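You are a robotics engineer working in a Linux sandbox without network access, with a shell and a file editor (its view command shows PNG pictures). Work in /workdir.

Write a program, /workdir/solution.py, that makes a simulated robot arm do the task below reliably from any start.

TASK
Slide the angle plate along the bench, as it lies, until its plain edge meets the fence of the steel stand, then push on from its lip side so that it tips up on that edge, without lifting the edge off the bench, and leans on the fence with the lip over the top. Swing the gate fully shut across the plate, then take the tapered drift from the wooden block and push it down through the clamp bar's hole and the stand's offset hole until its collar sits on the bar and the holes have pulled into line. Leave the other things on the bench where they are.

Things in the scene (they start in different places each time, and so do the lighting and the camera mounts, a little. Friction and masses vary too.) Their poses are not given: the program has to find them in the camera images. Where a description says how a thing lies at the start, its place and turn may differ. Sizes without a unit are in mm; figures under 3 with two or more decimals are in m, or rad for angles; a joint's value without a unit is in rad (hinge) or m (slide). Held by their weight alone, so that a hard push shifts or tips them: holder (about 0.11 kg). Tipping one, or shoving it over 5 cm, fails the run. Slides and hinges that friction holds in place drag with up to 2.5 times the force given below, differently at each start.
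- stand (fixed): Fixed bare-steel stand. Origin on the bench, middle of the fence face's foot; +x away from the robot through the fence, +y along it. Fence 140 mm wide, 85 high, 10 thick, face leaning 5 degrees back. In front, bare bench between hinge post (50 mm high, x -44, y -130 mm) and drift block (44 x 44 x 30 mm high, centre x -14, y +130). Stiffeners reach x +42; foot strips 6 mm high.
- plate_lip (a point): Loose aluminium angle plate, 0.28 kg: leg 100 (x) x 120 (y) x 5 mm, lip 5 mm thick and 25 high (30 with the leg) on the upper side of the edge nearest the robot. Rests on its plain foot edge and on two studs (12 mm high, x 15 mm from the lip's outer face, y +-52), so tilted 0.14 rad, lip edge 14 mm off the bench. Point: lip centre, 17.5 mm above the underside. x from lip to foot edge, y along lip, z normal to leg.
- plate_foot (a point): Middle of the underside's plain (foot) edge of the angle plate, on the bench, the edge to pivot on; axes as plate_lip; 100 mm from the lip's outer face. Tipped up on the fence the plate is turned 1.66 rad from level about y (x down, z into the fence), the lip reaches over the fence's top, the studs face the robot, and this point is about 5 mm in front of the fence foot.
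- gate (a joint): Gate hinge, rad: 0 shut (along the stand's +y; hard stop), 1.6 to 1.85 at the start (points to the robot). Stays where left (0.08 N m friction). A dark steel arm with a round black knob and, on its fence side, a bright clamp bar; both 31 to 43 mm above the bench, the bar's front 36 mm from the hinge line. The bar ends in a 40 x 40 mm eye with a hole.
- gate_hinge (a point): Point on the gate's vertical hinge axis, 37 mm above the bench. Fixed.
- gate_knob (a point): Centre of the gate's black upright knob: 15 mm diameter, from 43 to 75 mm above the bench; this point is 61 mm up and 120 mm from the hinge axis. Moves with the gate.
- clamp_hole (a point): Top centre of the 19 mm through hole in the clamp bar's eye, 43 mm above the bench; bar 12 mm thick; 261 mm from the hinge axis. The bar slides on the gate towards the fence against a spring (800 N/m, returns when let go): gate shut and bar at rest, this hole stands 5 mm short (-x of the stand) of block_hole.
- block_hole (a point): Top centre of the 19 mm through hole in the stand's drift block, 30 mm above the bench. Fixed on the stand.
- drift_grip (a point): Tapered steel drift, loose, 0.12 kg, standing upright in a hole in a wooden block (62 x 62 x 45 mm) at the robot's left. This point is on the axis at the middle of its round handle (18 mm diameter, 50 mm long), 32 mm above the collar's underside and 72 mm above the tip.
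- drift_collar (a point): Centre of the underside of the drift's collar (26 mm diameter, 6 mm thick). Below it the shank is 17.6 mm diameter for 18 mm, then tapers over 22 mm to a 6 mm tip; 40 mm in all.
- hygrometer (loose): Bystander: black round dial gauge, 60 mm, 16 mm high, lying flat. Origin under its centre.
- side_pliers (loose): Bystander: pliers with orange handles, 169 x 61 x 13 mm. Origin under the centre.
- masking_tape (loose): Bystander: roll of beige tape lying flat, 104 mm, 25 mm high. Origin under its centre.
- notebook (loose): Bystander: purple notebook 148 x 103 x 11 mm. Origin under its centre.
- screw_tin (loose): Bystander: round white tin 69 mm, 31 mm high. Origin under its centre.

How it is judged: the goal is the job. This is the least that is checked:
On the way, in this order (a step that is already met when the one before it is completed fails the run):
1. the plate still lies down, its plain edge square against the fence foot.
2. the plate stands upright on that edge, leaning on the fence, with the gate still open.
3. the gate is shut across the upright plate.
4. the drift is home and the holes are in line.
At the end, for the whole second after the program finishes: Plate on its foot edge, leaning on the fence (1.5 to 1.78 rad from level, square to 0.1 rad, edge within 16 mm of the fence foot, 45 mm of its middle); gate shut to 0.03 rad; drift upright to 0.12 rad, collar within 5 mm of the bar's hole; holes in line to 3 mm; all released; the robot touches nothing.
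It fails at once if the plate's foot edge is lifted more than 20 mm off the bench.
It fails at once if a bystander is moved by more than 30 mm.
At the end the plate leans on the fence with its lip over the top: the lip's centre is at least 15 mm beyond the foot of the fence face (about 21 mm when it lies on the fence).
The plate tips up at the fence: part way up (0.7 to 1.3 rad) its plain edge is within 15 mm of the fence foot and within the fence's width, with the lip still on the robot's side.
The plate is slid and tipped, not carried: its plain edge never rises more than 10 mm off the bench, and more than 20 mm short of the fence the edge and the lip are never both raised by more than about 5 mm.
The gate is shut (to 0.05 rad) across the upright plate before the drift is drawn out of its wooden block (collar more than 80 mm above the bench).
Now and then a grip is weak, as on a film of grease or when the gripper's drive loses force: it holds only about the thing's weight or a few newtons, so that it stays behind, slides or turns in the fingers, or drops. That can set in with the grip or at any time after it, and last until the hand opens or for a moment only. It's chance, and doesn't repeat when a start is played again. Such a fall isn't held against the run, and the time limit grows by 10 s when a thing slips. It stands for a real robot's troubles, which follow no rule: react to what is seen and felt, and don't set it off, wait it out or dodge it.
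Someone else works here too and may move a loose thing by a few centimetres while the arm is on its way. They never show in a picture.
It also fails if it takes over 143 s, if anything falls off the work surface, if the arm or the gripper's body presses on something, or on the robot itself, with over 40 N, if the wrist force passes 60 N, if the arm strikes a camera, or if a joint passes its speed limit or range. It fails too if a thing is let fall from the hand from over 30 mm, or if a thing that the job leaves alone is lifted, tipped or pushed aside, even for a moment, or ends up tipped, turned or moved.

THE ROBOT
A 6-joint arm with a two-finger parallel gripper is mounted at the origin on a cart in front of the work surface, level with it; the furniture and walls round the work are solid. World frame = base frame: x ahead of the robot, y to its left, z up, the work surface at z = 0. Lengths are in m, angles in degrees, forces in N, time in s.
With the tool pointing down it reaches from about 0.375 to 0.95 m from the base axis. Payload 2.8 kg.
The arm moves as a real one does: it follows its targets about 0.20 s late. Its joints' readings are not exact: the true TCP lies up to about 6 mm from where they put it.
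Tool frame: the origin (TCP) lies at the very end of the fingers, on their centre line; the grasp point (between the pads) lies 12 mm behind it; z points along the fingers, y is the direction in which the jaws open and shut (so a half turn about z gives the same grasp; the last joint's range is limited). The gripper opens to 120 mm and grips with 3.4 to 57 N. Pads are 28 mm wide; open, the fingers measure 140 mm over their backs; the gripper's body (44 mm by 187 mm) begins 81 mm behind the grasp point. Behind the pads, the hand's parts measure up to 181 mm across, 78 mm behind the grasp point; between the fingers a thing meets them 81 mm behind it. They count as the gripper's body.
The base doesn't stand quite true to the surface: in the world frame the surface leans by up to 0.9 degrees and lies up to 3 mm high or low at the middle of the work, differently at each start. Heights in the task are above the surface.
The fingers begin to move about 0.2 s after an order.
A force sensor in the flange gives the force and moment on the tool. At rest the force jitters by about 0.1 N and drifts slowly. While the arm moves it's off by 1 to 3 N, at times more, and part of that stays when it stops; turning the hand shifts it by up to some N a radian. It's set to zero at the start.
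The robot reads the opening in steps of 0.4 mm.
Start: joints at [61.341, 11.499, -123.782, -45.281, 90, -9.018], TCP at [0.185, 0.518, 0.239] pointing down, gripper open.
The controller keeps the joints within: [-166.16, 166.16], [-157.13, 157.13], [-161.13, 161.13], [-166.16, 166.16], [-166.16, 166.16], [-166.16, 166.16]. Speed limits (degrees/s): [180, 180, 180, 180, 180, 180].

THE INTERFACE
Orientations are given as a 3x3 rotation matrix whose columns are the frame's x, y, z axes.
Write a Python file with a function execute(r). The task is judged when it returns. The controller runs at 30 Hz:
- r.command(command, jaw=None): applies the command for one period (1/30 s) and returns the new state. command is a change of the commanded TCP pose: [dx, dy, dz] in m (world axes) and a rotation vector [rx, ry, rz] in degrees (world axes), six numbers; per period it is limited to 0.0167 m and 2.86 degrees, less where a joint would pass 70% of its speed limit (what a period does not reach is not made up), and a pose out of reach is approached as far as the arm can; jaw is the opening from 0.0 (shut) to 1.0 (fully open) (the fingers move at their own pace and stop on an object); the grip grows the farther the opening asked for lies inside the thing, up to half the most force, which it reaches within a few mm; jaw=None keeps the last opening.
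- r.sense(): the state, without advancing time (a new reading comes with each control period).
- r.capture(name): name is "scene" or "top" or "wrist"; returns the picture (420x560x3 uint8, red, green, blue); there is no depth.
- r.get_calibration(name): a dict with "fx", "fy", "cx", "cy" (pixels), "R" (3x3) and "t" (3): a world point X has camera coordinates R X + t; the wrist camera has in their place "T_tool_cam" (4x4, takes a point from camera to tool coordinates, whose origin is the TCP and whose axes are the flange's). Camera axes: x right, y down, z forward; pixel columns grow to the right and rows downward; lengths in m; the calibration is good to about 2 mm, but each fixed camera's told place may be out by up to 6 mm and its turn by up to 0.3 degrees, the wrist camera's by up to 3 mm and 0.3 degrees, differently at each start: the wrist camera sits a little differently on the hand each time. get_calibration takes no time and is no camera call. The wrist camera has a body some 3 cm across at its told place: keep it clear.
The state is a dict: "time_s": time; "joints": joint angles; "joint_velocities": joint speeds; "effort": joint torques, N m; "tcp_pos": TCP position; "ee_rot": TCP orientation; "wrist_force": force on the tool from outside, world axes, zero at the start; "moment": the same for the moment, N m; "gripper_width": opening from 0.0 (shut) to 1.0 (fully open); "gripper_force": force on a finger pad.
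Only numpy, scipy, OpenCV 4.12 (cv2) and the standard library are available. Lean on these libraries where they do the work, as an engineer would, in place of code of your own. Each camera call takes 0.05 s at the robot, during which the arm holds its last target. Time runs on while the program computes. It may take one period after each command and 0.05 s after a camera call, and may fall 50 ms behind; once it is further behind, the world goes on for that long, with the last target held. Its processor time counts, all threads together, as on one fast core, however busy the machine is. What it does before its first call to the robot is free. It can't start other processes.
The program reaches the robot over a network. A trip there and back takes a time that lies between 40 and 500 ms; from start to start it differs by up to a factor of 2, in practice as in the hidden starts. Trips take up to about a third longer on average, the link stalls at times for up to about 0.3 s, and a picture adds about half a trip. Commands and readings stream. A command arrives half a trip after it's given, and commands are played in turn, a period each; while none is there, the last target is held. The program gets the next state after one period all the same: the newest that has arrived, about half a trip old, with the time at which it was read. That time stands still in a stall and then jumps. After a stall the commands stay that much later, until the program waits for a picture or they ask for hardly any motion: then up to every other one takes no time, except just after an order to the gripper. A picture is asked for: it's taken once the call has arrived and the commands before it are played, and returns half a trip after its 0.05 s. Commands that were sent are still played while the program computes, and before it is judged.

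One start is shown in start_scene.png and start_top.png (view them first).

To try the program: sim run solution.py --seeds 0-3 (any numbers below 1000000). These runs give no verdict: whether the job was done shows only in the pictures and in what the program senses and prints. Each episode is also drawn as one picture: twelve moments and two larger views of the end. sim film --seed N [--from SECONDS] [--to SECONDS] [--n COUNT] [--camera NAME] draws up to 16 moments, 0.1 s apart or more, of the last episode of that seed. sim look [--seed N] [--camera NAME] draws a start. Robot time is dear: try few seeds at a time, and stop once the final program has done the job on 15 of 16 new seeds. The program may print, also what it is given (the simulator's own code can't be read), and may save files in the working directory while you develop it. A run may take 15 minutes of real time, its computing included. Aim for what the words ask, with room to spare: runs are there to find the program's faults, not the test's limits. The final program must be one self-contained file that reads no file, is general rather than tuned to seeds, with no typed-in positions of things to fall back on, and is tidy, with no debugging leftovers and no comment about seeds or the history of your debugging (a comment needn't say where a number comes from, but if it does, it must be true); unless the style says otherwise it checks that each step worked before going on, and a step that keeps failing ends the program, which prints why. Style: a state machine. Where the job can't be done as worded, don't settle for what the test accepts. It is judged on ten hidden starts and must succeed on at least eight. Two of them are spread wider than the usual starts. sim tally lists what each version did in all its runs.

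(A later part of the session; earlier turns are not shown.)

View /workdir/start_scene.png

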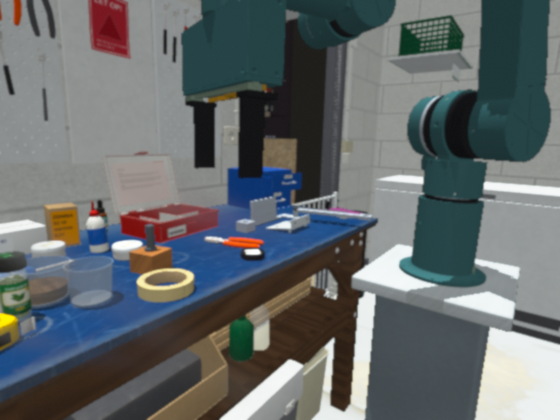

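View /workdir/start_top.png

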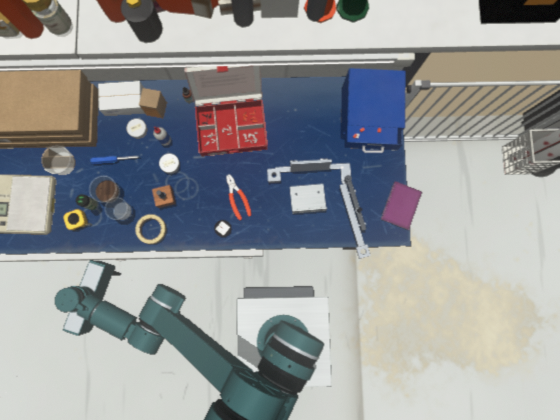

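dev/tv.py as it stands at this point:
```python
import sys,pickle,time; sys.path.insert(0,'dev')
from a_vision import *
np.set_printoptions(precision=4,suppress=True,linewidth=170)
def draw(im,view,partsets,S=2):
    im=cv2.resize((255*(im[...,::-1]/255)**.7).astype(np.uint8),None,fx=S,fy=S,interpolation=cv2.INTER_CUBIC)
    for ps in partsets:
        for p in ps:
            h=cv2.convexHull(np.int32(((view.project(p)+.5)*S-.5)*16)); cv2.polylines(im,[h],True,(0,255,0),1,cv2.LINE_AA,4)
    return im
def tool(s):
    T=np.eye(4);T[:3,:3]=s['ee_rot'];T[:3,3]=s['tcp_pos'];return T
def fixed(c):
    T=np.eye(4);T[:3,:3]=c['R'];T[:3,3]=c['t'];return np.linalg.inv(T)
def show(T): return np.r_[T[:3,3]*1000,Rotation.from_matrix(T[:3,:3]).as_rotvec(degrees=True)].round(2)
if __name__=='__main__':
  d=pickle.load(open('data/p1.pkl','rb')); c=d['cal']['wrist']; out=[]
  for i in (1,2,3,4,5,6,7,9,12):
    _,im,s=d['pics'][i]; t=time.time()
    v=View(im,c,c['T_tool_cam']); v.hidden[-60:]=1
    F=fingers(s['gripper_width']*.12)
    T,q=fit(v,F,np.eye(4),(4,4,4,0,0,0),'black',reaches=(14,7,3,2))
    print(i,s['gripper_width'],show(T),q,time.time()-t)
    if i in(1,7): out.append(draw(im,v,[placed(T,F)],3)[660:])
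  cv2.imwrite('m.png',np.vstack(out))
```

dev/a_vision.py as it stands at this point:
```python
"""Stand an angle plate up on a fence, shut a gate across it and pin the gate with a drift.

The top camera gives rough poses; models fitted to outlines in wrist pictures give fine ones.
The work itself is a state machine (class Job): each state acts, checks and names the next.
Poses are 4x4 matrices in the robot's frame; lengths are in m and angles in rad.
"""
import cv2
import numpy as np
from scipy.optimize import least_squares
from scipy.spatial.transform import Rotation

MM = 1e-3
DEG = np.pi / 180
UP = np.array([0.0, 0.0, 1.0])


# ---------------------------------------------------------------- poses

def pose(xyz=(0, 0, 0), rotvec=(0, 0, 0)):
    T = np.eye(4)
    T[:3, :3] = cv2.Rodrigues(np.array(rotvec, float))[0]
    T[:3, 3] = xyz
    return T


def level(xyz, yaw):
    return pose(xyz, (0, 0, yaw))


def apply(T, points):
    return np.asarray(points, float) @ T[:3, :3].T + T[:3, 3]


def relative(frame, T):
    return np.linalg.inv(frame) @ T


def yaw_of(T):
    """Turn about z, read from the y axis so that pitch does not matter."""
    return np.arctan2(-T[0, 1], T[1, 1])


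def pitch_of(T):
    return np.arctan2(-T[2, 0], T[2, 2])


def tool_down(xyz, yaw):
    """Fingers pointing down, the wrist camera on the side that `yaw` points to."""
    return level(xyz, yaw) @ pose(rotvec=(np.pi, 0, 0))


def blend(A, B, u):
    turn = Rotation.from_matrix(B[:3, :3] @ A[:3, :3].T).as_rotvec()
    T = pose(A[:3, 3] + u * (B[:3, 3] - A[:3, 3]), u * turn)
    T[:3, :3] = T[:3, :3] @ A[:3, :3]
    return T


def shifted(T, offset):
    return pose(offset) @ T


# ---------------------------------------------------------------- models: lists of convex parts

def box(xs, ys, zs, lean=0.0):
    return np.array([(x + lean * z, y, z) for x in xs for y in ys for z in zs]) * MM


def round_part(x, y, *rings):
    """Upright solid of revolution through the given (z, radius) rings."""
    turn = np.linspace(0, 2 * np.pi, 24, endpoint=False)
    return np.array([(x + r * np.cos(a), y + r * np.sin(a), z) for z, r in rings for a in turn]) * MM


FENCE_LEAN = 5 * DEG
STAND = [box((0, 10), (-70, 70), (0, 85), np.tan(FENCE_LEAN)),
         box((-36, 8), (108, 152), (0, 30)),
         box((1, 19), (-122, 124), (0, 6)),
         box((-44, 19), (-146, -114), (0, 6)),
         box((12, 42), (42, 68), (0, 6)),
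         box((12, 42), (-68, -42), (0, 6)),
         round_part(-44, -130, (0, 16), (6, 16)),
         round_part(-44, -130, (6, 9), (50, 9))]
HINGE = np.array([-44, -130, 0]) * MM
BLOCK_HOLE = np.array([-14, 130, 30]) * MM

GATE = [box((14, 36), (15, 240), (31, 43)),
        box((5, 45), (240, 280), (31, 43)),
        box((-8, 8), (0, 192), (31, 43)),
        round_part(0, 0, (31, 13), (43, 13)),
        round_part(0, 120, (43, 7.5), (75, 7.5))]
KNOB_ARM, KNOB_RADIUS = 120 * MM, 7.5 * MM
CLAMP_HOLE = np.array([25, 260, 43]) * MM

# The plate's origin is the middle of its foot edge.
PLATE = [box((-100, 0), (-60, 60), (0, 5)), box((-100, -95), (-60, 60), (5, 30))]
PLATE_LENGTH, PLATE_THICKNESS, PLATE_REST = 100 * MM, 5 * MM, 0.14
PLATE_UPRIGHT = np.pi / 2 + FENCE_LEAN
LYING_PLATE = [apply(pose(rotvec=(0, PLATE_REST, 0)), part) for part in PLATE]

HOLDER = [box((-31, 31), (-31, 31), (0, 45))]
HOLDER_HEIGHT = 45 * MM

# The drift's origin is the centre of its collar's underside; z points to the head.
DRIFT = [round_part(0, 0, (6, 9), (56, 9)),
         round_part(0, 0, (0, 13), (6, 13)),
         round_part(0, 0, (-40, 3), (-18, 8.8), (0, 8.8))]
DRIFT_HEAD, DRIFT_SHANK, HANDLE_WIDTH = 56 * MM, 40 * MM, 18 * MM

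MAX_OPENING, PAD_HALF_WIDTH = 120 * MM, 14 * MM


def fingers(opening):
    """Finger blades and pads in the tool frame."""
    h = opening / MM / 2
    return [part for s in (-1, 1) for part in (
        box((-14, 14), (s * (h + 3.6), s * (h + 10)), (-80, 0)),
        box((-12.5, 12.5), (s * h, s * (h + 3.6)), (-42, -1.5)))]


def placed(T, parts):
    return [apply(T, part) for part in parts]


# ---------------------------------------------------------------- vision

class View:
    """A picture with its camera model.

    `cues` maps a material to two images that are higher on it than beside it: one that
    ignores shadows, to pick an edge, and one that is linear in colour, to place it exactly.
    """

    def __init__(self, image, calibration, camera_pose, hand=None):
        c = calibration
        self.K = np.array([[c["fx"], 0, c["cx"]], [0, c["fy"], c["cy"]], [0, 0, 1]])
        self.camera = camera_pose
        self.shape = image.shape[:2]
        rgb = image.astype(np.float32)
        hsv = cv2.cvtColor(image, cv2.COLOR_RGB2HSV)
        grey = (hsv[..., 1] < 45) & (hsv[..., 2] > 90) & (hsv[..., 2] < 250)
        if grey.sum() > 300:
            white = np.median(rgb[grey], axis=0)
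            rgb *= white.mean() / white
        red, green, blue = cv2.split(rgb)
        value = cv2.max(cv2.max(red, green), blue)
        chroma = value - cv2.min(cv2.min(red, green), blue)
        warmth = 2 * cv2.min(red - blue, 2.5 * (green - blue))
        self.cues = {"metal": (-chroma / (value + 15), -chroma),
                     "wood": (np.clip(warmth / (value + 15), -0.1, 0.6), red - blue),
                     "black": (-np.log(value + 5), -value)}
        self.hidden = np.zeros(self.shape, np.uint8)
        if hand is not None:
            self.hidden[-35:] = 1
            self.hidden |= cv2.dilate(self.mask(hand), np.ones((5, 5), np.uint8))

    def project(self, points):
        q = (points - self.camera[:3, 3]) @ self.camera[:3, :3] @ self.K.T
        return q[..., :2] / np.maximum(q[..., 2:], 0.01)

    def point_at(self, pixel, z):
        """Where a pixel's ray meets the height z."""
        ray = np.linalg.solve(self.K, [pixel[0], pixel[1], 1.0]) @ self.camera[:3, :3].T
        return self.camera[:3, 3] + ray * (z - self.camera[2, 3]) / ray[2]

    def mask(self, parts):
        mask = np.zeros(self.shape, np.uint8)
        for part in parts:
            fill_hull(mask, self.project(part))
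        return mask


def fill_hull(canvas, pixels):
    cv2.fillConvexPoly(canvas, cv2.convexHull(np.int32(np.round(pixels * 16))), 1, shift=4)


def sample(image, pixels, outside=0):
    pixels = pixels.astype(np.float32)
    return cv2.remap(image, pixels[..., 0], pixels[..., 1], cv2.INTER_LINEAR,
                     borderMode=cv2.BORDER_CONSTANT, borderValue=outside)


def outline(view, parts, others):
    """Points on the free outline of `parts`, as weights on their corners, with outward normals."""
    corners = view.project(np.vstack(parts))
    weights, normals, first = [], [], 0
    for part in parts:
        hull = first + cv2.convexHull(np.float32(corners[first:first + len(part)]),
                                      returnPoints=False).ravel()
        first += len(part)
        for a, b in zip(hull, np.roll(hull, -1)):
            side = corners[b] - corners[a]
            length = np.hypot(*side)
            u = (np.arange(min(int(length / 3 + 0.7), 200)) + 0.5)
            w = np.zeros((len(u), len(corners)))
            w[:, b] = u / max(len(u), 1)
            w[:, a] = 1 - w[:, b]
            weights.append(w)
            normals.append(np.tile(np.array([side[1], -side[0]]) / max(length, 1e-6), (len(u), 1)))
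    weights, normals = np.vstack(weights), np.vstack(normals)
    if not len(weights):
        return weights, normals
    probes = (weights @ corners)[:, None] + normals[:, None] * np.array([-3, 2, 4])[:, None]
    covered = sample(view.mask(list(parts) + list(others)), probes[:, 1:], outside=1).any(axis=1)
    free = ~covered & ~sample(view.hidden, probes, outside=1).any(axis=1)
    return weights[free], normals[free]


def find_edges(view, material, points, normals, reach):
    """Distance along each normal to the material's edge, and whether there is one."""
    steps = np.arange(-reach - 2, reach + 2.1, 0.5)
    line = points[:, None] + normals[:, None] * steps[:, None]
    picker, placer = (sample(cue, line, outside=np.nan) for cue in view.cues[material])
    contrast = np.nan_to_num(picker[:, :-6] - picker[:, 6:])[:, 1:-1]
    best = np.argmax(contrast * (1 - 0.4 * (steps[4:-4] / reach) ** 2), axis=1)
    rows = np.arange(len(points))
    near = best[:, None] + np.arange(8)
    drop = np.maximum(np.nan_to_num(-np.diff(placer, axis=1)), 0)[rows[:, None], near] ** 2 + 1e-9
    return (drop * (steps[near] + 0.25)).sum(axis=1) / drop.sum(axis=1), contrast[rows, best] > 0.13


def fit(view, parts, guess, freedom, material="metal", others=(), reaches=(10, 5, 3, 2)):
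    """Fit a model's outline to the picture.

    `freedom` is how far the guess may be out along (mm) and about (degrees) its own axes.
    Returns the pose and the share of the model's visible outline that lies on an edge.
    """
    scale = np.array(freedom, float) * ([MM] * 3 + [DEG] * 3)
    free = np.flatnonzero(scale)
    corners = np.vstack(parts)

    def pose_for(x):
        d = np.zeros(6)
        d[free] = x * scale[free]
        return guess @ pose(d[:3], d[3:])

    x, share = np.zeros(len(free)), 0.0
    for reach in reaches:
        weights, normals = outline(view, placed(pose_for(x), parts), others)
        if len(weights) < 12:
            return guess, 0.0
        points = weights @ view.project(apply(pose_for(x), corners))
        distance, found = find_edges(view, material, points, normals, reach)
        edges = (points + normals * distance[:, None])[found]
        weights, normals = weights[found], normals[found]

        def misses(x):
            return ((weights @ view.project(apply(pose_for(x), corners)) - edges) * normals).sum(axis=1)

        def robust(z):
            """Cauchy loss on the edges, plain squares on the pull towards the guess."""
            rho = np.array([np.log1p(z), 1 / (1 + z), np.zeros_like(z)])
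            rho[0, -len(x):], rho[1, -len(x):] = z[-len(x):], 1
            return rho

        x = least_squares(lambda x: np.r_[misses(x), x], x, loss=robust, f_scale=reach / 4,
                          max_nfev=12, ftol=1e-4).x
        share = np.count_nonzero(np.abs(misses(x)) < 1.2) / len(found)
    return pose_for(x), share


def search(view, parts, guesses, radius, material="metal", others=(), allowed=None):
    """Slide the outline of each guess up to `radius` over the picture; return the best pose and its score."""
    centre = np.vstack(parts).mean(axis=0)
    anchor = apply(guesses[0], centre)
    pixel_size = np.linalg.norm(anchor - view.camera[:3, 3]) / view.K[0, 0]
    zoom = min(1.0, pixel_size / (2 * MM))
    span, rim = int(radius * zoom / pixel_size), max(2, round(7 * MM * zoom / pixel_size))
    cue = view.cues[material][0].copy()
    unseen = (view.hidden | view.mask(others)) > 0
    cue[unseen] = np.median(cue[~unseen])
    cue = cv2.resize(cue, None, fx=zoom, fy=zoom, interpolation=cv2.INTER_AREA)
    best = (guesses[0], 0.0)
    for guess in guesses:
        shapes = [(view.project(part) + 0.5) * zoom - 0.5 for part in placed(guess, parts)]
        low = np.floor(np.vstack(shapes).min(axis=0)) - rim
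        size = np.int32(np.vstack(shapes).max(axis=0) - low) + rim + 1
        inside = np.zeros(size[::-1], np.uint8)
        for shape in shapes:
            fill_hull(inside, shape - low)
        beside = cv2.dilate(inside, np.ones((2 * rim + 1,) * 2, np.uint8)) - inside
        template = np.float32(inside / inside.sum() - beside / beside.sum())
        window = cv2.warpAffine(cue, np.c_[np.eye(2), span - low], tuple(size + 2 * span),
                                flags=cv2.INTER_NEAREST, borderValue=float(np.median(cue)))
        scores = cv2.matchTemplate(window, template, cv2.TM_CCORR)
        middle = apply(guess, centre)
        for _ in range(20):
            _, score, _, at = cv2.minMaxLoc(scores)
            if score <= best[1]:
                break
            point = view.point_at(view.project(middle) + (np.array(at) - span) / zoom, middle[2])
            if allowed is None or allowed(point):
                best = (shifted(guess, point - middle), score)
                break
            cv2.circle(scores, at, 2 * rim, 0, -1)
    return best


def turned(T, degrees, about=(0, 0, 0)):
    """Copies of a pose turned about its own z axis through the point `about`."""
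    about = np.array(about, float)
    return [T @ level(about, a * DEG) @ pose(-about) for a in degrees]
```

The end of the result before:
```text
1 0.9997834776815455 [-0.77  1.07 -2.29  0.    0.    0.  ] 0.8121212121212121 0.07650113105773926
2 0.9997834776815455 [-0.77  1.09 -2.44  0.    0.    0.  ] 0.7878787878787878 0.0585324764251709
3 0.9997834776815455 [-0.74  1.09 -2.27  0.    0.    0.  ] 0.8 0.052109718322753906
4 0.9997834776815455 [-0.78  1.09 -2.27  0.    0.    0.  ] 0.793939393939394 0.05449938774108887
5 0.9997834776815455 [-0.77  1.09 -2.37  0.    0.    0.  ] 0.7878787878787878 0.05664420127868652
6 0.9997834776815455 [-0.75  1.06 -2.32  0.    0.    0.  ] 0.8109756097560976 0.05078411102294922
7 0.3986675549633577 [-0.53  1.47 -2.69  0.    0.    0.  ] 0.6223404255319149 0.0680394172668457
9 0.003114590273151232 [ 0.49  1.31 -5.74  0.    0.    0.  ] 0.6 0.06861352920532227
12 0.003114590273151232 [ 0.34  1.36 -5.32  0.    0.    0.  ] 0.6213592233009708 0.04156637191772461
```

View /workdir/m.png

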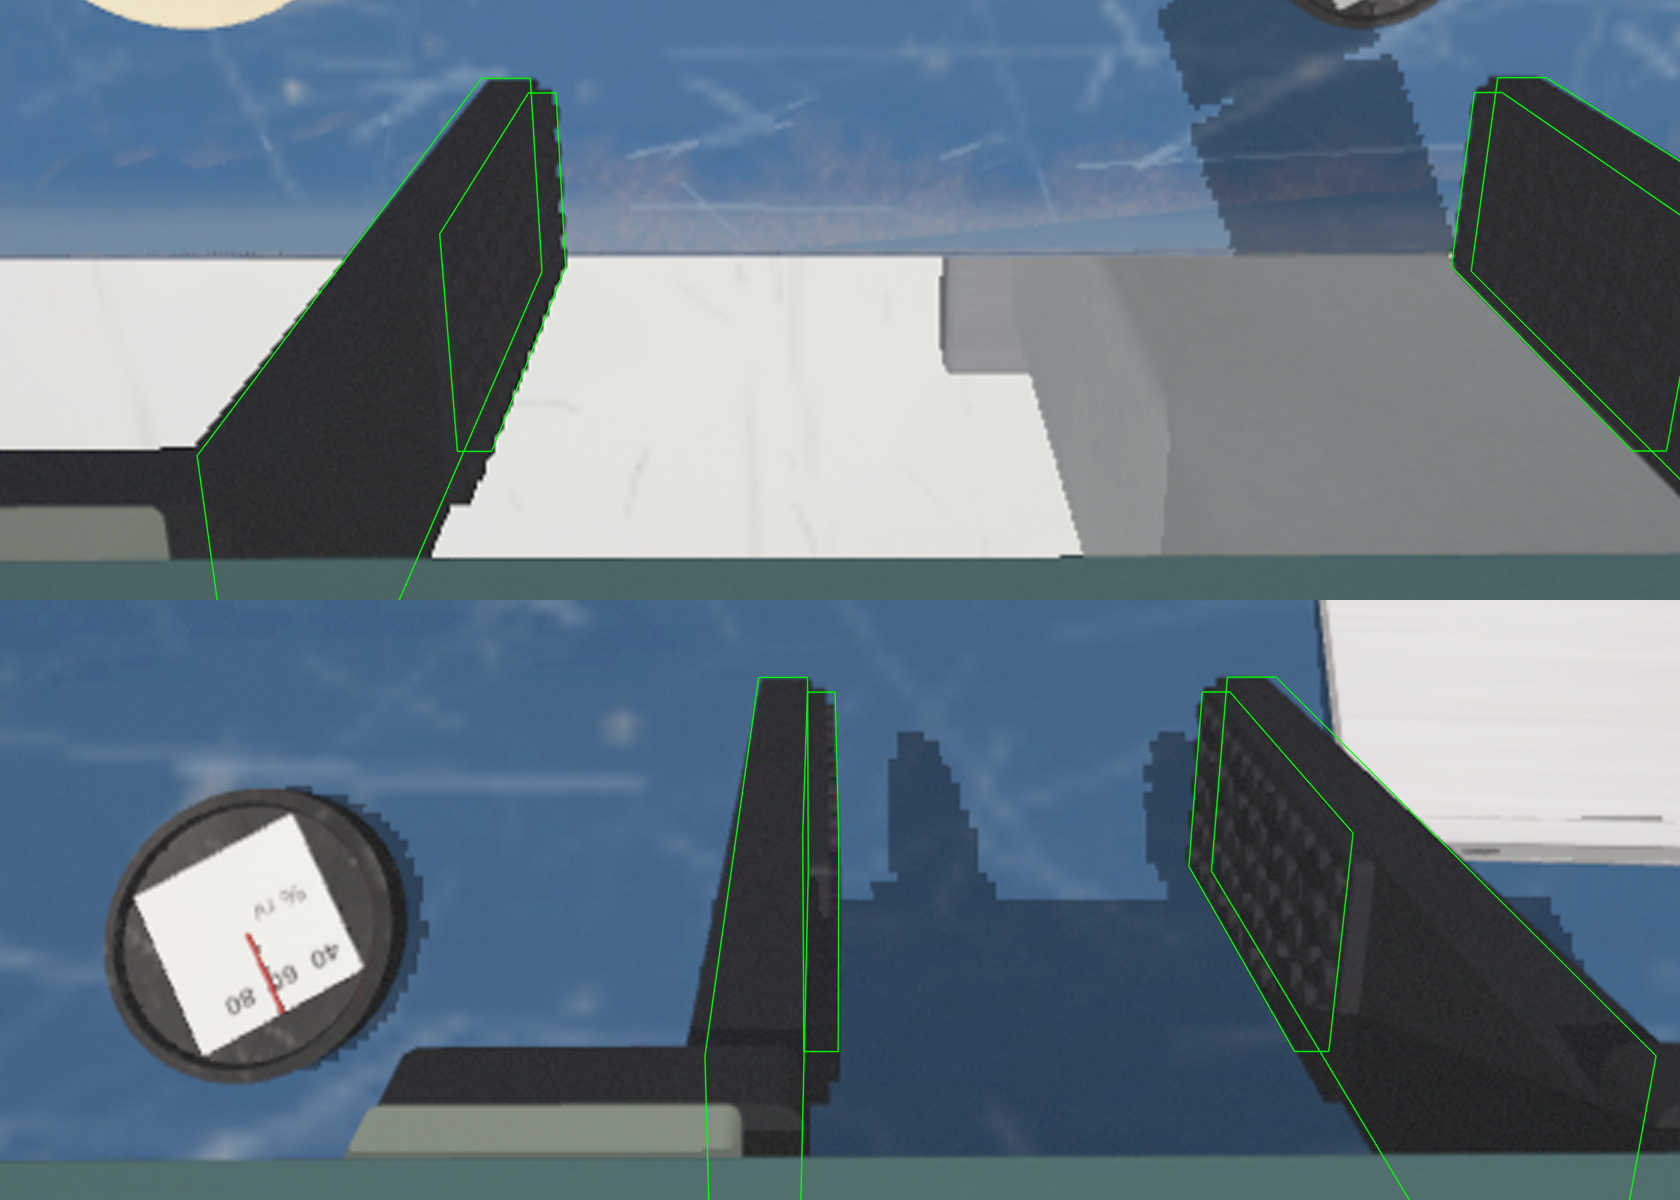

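```bash
cd /workdir; cat > dev/ba.py <<'E'
import sys; sys.path.insert(0,'dev')
from tv import *
d=pickle.load(open('data/p1.pkl','rb')); c=d['cal']['wrist']
# straightness of the bench edge
for i in (1,3):
    im=d['pics'][i][1].astype(float).sum(2); 
    r0={1:305,3:343}[i]
    print([ (u,round(r0-8+.5+float((np.arange(15)*(g:=np.diff(im[r0-8:r0+8,u-3:u+4].mean(1))**2)).sum()/g.sum()),2)) for u in range(10,500,40)])
v=View(d['pics'][0][1],d['cal']['top'],fixed(d['cal']['top']))
t=time.time()
S,q=search(v,STAND,turned(level((.58,0,0),0),range(-30,31,4)),.45);print(show(S),q,time.time()-t)
out=[]
G=P=None
for i in (3,4,5,6,7,9):
    _,im,s=d['pics'][i]
    Tt=tool(s); H=placed(Tt,fingers(s['gripper_width']*.12))
    v=View(im,c,Tt@pose((.00077,-.0011,.0023))@c['T_tool_cam'],H)
    t=time.time()
    if i==3:
        S,q=search(v,STAND,turned(S,range(-6,7,2)),.03);print(show(S),q,time.time()-t)
    S,q=fit(v,STAND,S,(5,5,4,.5,.5,2));print(i,'S',show(S),q,apply(S,BLOCK_HOLE),time.time()-t)
    if i==3:
        P,q=search(v,LYING_PLATE,turned(S@pose((-.06,0,0)),range(-32,33,4),(-.05,0,0)),.08,others=placed(S,STAND));print(show(P),q,time.time()-t)
    G,q=fit(v,GATE,S@level(HINGE,1.73),(0,0,0,0,0,8),others=placed(S,STAND),reaches=(20,10,4,2));print('  G',yaw_of(relative(S,G)),q)
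    P,q=fit(v,LYING_PLATE,P,(5,5,3,0,0,3));print('  P',show(P),q)
    out.append(draw(im,v,[placed(S,STAND),placed(P,LYING_PLATE),placed(G,GATE)],2))
cv2.imwrite('m.png',np.vstack([np.hstack(out[:2]),np.hstack(out[2:4])]))
E
python3 dev/ba.py
```

View /workdir/m.png

```text
[(10, 306.01), (50, 306.09), (90, 306.15), (130, 303.65), (170, 305.71), (210, 304.93), (250, 304.89), (290, 305.03), (330, 304.12), (370, 304.12), (410, 303.33), (450, 304.39), (490, 310.04)]
[(10, 345.37), (50, 344.34), (90, 337.73), (130, 344.94), (170, 348.3), (210, 342.55), (250, 341.72), (290, 342.1), (330, 342.11), (370, 342.11), (410, 346.11), (450, 341.35), (490, 341.1)]
[ 594.65 -184.     -0.      0.      0.     -6.  ] 0.3846142888069153 0.12061476707458496
[ 583.47 -182.82   -0.      0.      0.     -6.  ] 0.42248767614364624 0.07468509674072266
3 S [ 584.25 -182.54   -3.97    0.18    0.36   -6.7 ] 0.9039408866995073 [ 0.5857 -0.0519  0.0265] 0.16583013534545898
[ 533.29 -148.1    -3.58    0.19    0.35   -2.7 ] 0.5109471082687378 0.26964735984802246
  G 1.7394016729308799 0.553763440860215
  P [ 533.27 -147.22   -2.43    0.2     0.35   -1.21] 1.0
4 S [ 583.8  -181.4    -4.42    0.49    0.39   -6.6 ] 0.7462406015037594 [ 0.585  -0.0509  0.0267] 0.11037206649780273
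  G 1.7435865777511408 0.7033898305084746
  P [ 532.71 -145.86   -3.22    0.2     0.35   -1.13] 1.0
5 S [ 584.98 -183.41   -3.51    0.86   -0.03   -6.87] 0.8406593406593407 [ 0.5866 -0.0531  0.0284] 0.06402993202209473
  G 1.73 0.0
  P [ 533.82 -148.02   -3.53    0.2     0.35   -1.3 ] 1.0
6 S [ 584.64 -184.35   -5.22    0.63   -0.01   -6.46] 0.9344262295081968 [ 0.5853 -0.0539  0.0262] 0.06379055976867676
  G 1.73 0.0
  P [ 532.66 -148.69   -3.23    0.2     0.35   -1.29] 0.9929577464788732
7 S [ 584.38 -183.2    -1.96    0.67    0.31   -6.69] 0.97 [ 0.5858 -0.0528  0.0296] 0.05156064033508301
  G 1.73 0.0
  P [ 533.27 -147.74   -1.23    0.2     0.35   -1.48] 0.9833333333333333
9 S [ 586.96 -184.37   -3.17    0.71   -0.36   -6.7 ] 0.9868421052631579 [ 0.588  -0.054   0.0284] 0.05224418640136719
  G 1.73 0.0
  P [ 535.02 -148.6    -0.89    0.2     0.35   -1.37] 0.9444444444444444
```

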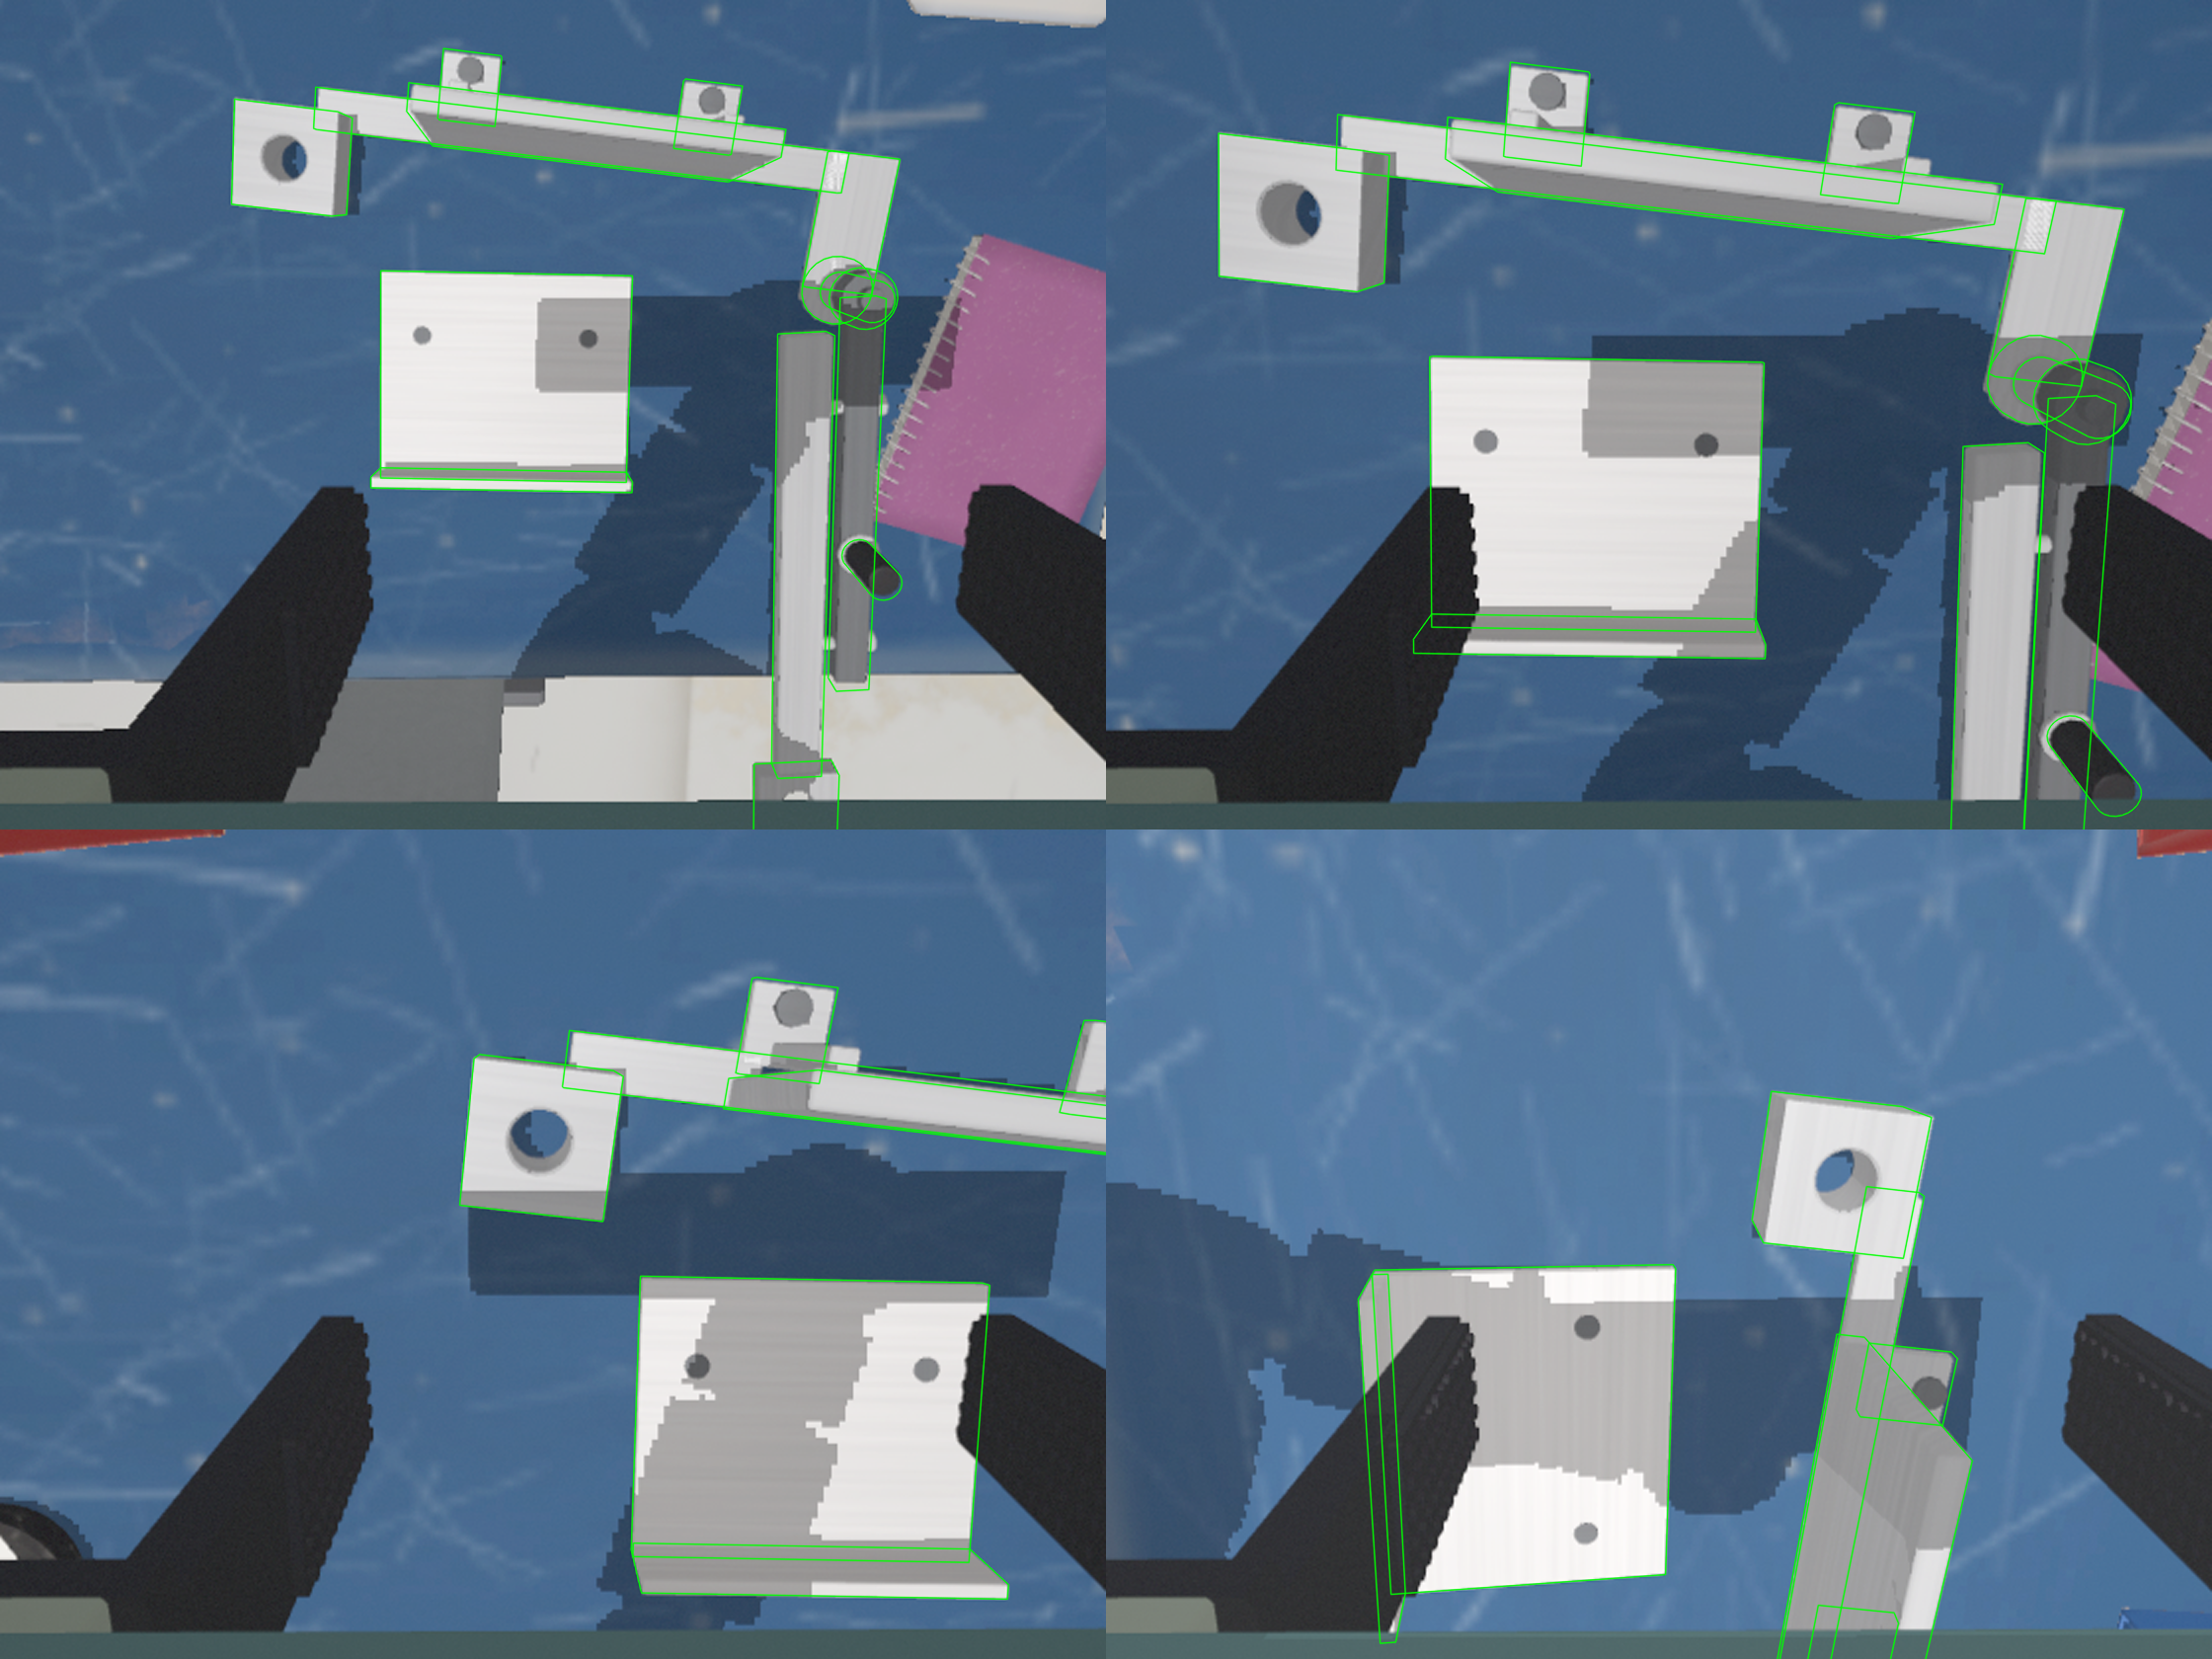

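```bash
cd /workdir; cat > dev/ba2.py <<'E'
import sys; sys.path.insert(0,'dev')
from tv import *
d=pickle.load(open('data/p1.pkl','rb')); c=d['cal']['wrist']
def stand(q):
    return [box((q[0], 10+q[1]), (-70-q[2], 70+q[2]), (0, 85), np.tan(FENCE_LEAN)),
         box((-36, 8), (108, 152), (0, 30)),
         box((1+q[3], 19+q[4]), (-122, 124+q[5]), (0, 6)),
         box((-44, 19+q[4]), (-146+q[6], -114+q[7]), (0, 6)),
         box((12, 42+q[8]), (42+q[9], 68+q[10]), (0, 6)),
         box((12, 42+q[8]), (-68-q[10], -42-q[9]), (0, 6)),
         round_part(-44, -130, (0, 16+q[11]), (6, 16+q[11])),
         round_part(-44, -130, (6, 9), (50, 9))]
def fing(o,q):
    h=o/MM/2
    return [part for s in (-1, 1) for part in (
        np.vstack([box((-14-q[0], 14+q[0]), (s * (h + 3.6), s * (h + 10+q[1])), (0,)),box((-14-q[2], 14+q[2]), (s * (h + 3.6), s * (h + 10+q[3])), (-80,))]),
        box((-12.5-q[4], 12.5+q[4]), (s * (h+q[5]), s * (h + 3.6)), (-48, -1.5+q[6])))]
S=pose((.5845,-.183,-.003),np.radians((.3,.2,-6.6)));P=pose((.533,-.1475,-.003),np.radians((.3,.2,-1.3)));G=S@level(HINGE,1.74)
obs=[]
def coll(v,parts,mat,others,key,Tt,o):
    w,n=outline(v,parts,others)
    if len(w)<10:return
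    p=w@v.project(np.vstack(parts));dd,f=find_edges(v,mat,p,n,3);obs.append((key,w[f],n[f],(p+n*dd[:,None])[f],Tt,o))
for i in (3,4,5,6,7,9,1,12):
    _,im,s=d['pics'][i];Tt=tool(s);o=s['gripper_width']*.12
    v=View(im,c,pose((.00077,-.0011,.0023))@c['T_tool_cam']); v.hidden[-60:]=1
    coll(v,fing(o,np.zeros(7)),'black',[],'F',np.eye(4),o)
    if i in(1,12):continue
    v=View(im,c,Tt@pose((.00077,-.0011,.0023))@c['T_tool_cam'],placed(Tt,fingers(o)))
    S1,q=fit(v,STAND,S,(5,5,4,.5,.5,2));P1,q=fit(v,LYING_PLATE,P,(5,5,3,0,0,3))
    coll(v,placed(S1,STAND),'metal',placed(G,GATE),'S',Tt,o);coll(v,placed(P1,LYING_PLATE),'metal',[],'P',Tt,o)
for mode in('nodist','dist','dist_fixK'):
  sig=np.r_[[.003]*3,[.005]*3,[1e-6]*3 if mode=='dist_fixK' else [4,3,3],.1 if mode!='nodist' else 1e-9,[.01]*12,[1]*12,[1]*7,np.tile([.0003]*3+[.001]*3,len(obs))]
  def res(x,sp=False):
    x=x*sig;he=pose(x[:3],x[3:6])@c['T_tool_cam'];f=c['fx']+x[6];cc=np.array([c['cx']+x[7],c['cy']+x[8]])
    Sx=S@pose(x[10:13],x[13:16]);Px=P@pose(x[16:19],x[19:22]);r=[]
    for key,w,n,e,Tt,o in obs:
        X=np.vstack({'S':lambda:placed(Sx,stand(x[22:34])),'P':lambda:placed(Px,LYING_PLATE),'F':lambda:fing(o,x[34:41])}[key]())
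        C=Tt@he;q=(X-C[:3,3])@C[:3,:3];q=w@(q[:,:2]/q[:,2:]);q=q*(1+x[9]*(q**2).sum(1,keepdims=True))*f+cc
        r.append(((q-e)*n).sum(1))
    return r if sp else np.concatenate(r)
  sig=sig[:41]
  r=least_squares(lambda x:np.r_[res(x),x*.5],np.zeros(41),loss='soft_l1',f_scale=.5);x=r.x*sig
  print(mode,r.cost,'\n he',x[:3]*1e3,np.degrees(x[3:6]),'K',x[6:10],'\n S',show(S@pose(x[10:13],x[13:16])),'P',show(P@pose(x[16:19],x[19:22])),'\n',x[22:34].round(2),'\n',x[34:].round(2),[round(np.median(abs(a)),2) for a in res(r.x,1)])
E
python3 dev/ba2.py
```

```text
nodist 763.1384423748323 
 he [ 3.2749 -1.3402  0.6297] [-0.1916  0.6551  0.2378] K [ 2.5034 -0.5749 -5.9648  0.    ] 
 S [ 583.89 -183.97   -1.83    1.12    0.43   -6.85] P [ 532.87 -148.37   -1.5     1.31   -0.26   -1.74] 
 [ 0.22 -0.46 -0.13 -0.4  -0.3  -0.98  0.84  2.24 -1.08  0.41 -0.38  1.83] 
 [-0.52 -0.51  0.01  1.58  0.56  0.21 -0.96] [np.float64(0.23), np.float64(0.53), np.float64(0.14), np.float64(0.21), np.float64(0.54), np.float64(0.59), np.float64(0.21), np.float64(0.79), np.float64(0.41), np.float64(0.25), np.float64(0.36), np.float64(0.3), np.float64(0.33), np.float64(0.72), np.float64(1.08), np.float64(0.22), np.float64(0.74), np.float64(0.84), np.float64(0.29), np.float64(0.21)]
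dist 758.0638049440892 
 he [ 3.7954 -0.8256  0.4582] [-0.3537  0.7511  0.1819] K [ 2.0608  0.7803 -6.9045  0.0135] 
 S [ 583.93 -183.92   -2.05    1.23    0.35   -6.83] P [ 532.88 -148.34   -1.43    1.5    -0.46   -1.78] 
 [ 0.24 -0.26 -0.02 -0.37 -0.3  -1.    0.66  1.96 -1.04  0.36 -0.43  1.78] 
 [-0.45 -0.49  0.04  1.62  0.57  0.26 -0.79] [np.float64(0.24), np.float64(0.52), np.float64(0.17), np.float64(0.21), np.float64(0.56), np.float64(0.56), np.float64(0.24), np.float64(0.84), np.float64(0.38), np.float64(0.27), np.float64(0.32), np.float64(0.31), np.float64(0.31), np.float64(0.62), np.float64(0.92), np.float64(0.24), np.float64(0.85), np.float64(0.79), np.float64(0.3), np.float64(0.23)]
dist_fixK 779.9943202407708 
 he [ 0.7364 -1.1471  0.7124] [-0.2347 -0.0669  0.224 ] K [-0.     -0.     -0.      0.0041] 
 S [ 583.96 -183.86   -1.87    1.13    0.34   -6.83] P [ 532.95 -148.26   -1.02    1.02    0.23   -1.66] 
 [ 0.31 -0.56  0.14 -0.31 -0.36 -1.09  0.87  2.14 -1.24  0.37 -0.39  1.67] 
 [-0.56 -0.49 -0.16  1.58  0.57  0.24 -1.06] [np.float64(0.25), np.float64(0.56), np.float64(0.23), np.float64(0.24), np.float64(0.58), np.float64(0.36), np.float64(0.24), np.float64(0.74), np.float64(0.37), np.float64(0.28), np.float64(0.36), np.float64(0.36), np.float64(0.32), np.float64(0.76), np.float64(1.33), np.float64(0.23), np.float64(0.94), np.float64(0.81), np.float64(0.31), np.float64(0.24)]
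```

```bash
cd /workdir; python3 - <<'E'
s=open('dev/a_vision.py').read()
s=s.replace("""box((1, 19), (-122, 124), (0, 6)),
         box((-44, 19), (-146, -114), (0, 6)),
         box((12, 42), (42, 68), (0, 6)),
         box((12, 42), (-68, -42), (0, 6)),
         round_part(-44, -130, (0, 16), (6, 16)),""","""box((0.7, 18.6), (-122, 123), (0, 6)),
         box((-44, 18.6), (-145, -112), (0, 6)),
         box((12, 41), (42.4, 67.6), (0, 6)),
         box((12, 41), (-67.6, -42.4), (0, 6)),
         round_part(-44, -130, (0, 17.7), (6, 17.7)),""")
s=s.replace("box((-8, 8), (0, 192)","box((-8, 8), (0, 190)")
s=s.replace("""        box((-14, 14), (s * (h + 3.6), s * (h + 10)), (-80, 0)),
        box((-12.5, 12.5), (s * h, s * (h + 3.6)), (-42, -1.5)))]""","""        np.vstack([box((-13.5, 13.5), (s * (h + 3.6), s * (h + 9.5)), (0,)),
                   box((-14, 14), (s * (h + 3.6), s * (h + 11.6)), (-80,))]),
        box((-13, 13), (s * (h + 0.2), s * (h + 3.6)), (-48, -2.5)))]""")
open('dev/a_vision.py','w').write(s)
E
cat > dev/ttop.py <<'E'
import sys; sys.path.insert(0,'dev')
from tv import *
d=pickle.load(open('data/p1.pkl','rb')); c=d['cal']['top'];out=[]
reach=lambda p:.3<np.hypot(*p[:2])<.85 and p[0]>.3
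for k in list(range(1,7))+list(range(9,45)):
    im=cv2.imread(f'pics/look_{k}.png')[...,::-1].copy(); v=View(im,c,fixed(c))
    S,q=search(v,STAND,turned(level((.6,0,0),0),range(-32,33,4)),.6,allowed=reach)
    _,q2=search(v,STAND,turned(level((.6,0,0),0),range(-32,33,4)),.6,allowed=lambda p:reach(p) and np.linalg.norm(p-S[:3,3])>.12)
    H,h=search(v,HOLDER,turned(level((.5,.3,0),0),range(0,90,10)),.5,'wood',allowed=lambda p:reach(p) and p[1]>0)
    _,h2=search(v,HOLDER,turned(level((.5,.3,0),0),range(0,90,10)),.5,'wood',allowed=lambda p:reach(p) and p[1]>0 and np.linalg.norm(p-H[:3,3])>.07)
    print(k,show(S)[[0,1,5]],round(q,2),round(q2,2),show(H)[[0,1,5]],round(h,2),round(h2,2))
    out.append(draw(im,v,[placed(S,STAND),placed(H,HOLDER)],1)[120:280,130:430])
cv2.imwrite('m.png',np.vstack([np.hstack(out[i:i+6]) for i in range(0,42,6)]))
E
python3 dev/ttop.py
```

View /workdir/m.png

```text
1 [ 593.04 -183.74   -8.  ] 0.39 0.22 [521.39 297.01  30.  ] 0.54 0.54
2 [650.95  -4.04   8.  ] 0.4 0.21 [517.87 261.74   0.  ] 0.52 0.36
3 [ 585.81 -176.59   -4.  ] 0.4 0.23 [538.81 622.25   0.  ] 0.52 0.52
4 [ 636.42 -106.98    4.  ] 0.4 0.2 [545.99 619.1    0.  ] 0.53 0.49
5 [ 600.16 -120.35   -4.  ] 0.41 0.2 [567.8  443.16  80.  ] 0.58 0.53
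6 [ 582.12 -127.12    0.  ] 0.34 0.19 [531.64 621.87   0.  ] 0.53 0.48
9 [ 589.38 -155.48   -4.  ] 0.33 0.19 [567.57 627.33   0.  ] 0.53 0.52
10 [647.22 -75.08  -4.  ] 0.4 0.21 [432.79 315.8   70.  ] 0.54 0.27
11 [603.69 -60.3    4.  ] 0.35 0.19 [471.62 299.29   0.  ] 0.59 0.53
12 [647.34 -92.95   4.  ] 0.41 0.21 [510.6  356.55  60.  ] 0.55 0.54
13 [636.3  -35.87   0.  ] 0.35 0.19 [542.76 357.51   0.  ] 0.52 0.5
14 [ 607.36 -109.81   -8.  ] 0.39 0.2 [377.05 206.62  70.  ] 0.53 0.52
15 [607.27 -35.5   -4.  ] 0.4 0.22 [560.36 626.94   0.  ] 0.54 0.52
16 [ 621.88 -145.58   -4.  ] 0.32 0.18 [622.18 356.32  50.  ] 0.53 0.48
17 [ 596.52 -116.92    8.  ] 0.37 0.2 [499.96 324.6   80.  ] 0.54 0.53
18 [651.02 -71.71   8.  ] 0.33 0.18 [400.99 443.92  60.  ] 0.55 0.52
19 [ 611.06 -166.67    0.  ] 0.37 0.21 [549.59 612.21   0.  ] 0.53 0.51
20 [ 600.2 -155.8    0. ] 0.29 0.17 [514.24 300.35  70.  ] 0.49 0.41
21 [621.82 -88.86  -4.  ] 0.39 0.2 [538.83 608.11   0.  ] 0.52 0.52
22 [621.82 -92.41  -4.  ] 0.4 0.21 [550.09 248.32  50.  ] 0.51 0.44
23 [ 621.9  -142.11    0.  ] 0.33 0.18 [482.24 299.56  10.  ] 0.54 0.49
24 [600.13 -95.53  -8.  ] 0.36 0.19 [553.79 163.73   0.  ] 0.5 0.44
25 [ 553.44 -168.83    0.  ] 0.37 0.22 [542.95 219.97   0.  ] 0.55 0.54
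26 [ 636.34 -131.63   -8.  ] 0.36 0.2 [432.91 252.93  60.  ] 0.51 0.33
27 [ 603.75 -109.86    0.  ] 0.42 0.24 [447.01 235.75  20.  ] 0.54 0.54
28 [ 564.23 -158.43   -4.  ] 0.31 0.18 [461.06 267.52   0.  ] 0.52 0.27
29 [ 574.89 -123.5     4.  ] 0.36 0.18 [538.8  629.33   0.  ] 0.53 0.53
30 [ 625.48 -120.84   -4.  ] 0.41 0.22 [436.45 235.55  80.  ] 0.51 0.34
31 [629.02 -46.41  -4.  ] 0.41 0.22 [517.67 399.02  40.  ] 0.52 0.52
32 [600.08 -60.19  -4.  ] 0.39 0.2 [546.36 347.03  30.  ] 0.54 0.53
33 [ 636.39 -110.47    0.  ] 0.38 0.2 [625.79 377.76  20.  ] 0.52 0.45
34 [ 629.21 -188.38    0.  ] 0.37 0.2 [401.31 283.62   0.  ] 0.53 0.53
35 [585.67 -95.42   4.  ] 0.43 0.22 [542.37 640.13   0.  ] 0.53 0.53
36 [ 592.97 -141.42   -4.  ] 0.41 0.24 [517.36 607.     0.  ] 0.51 0.51
37 [661.92 -64.71   4.  ] 0.32 0.16 [482.33 246.95   0.  ] 0.54 0.49
38 [ 610.99 -106.5     4.  ] 0.32 0.17 [600.53 249.34  30.  ] 0.5 0.42
39 [ 553.4  -140.64    0.  ] 0.33 0.18 [482.12 373.25  20.  ] 0.56 0.54
40 [ 582.12 -127.12    0.  ] 0.39 0.21 [387.11 398.12   0.  ] 0.55 0.54
41 [ 582.14 -155.47    4.  ] 0.33 0.18 [531.65 618.34   0.  ] 0.54 0.53
42 [ 600.17 -131.03    0.  ] 0.38 0.21 [457.27 421.52  70.  ] 0.56 0.54
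43 [ 582.21 -155.24   -8.  ] 0.37 0.2 [553.19 608.86   0.  ] 0.53 0.5
44 [585.66 -91.88   4.  ] 0.3 0.16 [546.37 339.97   0.  ] 0.52 0.52
```

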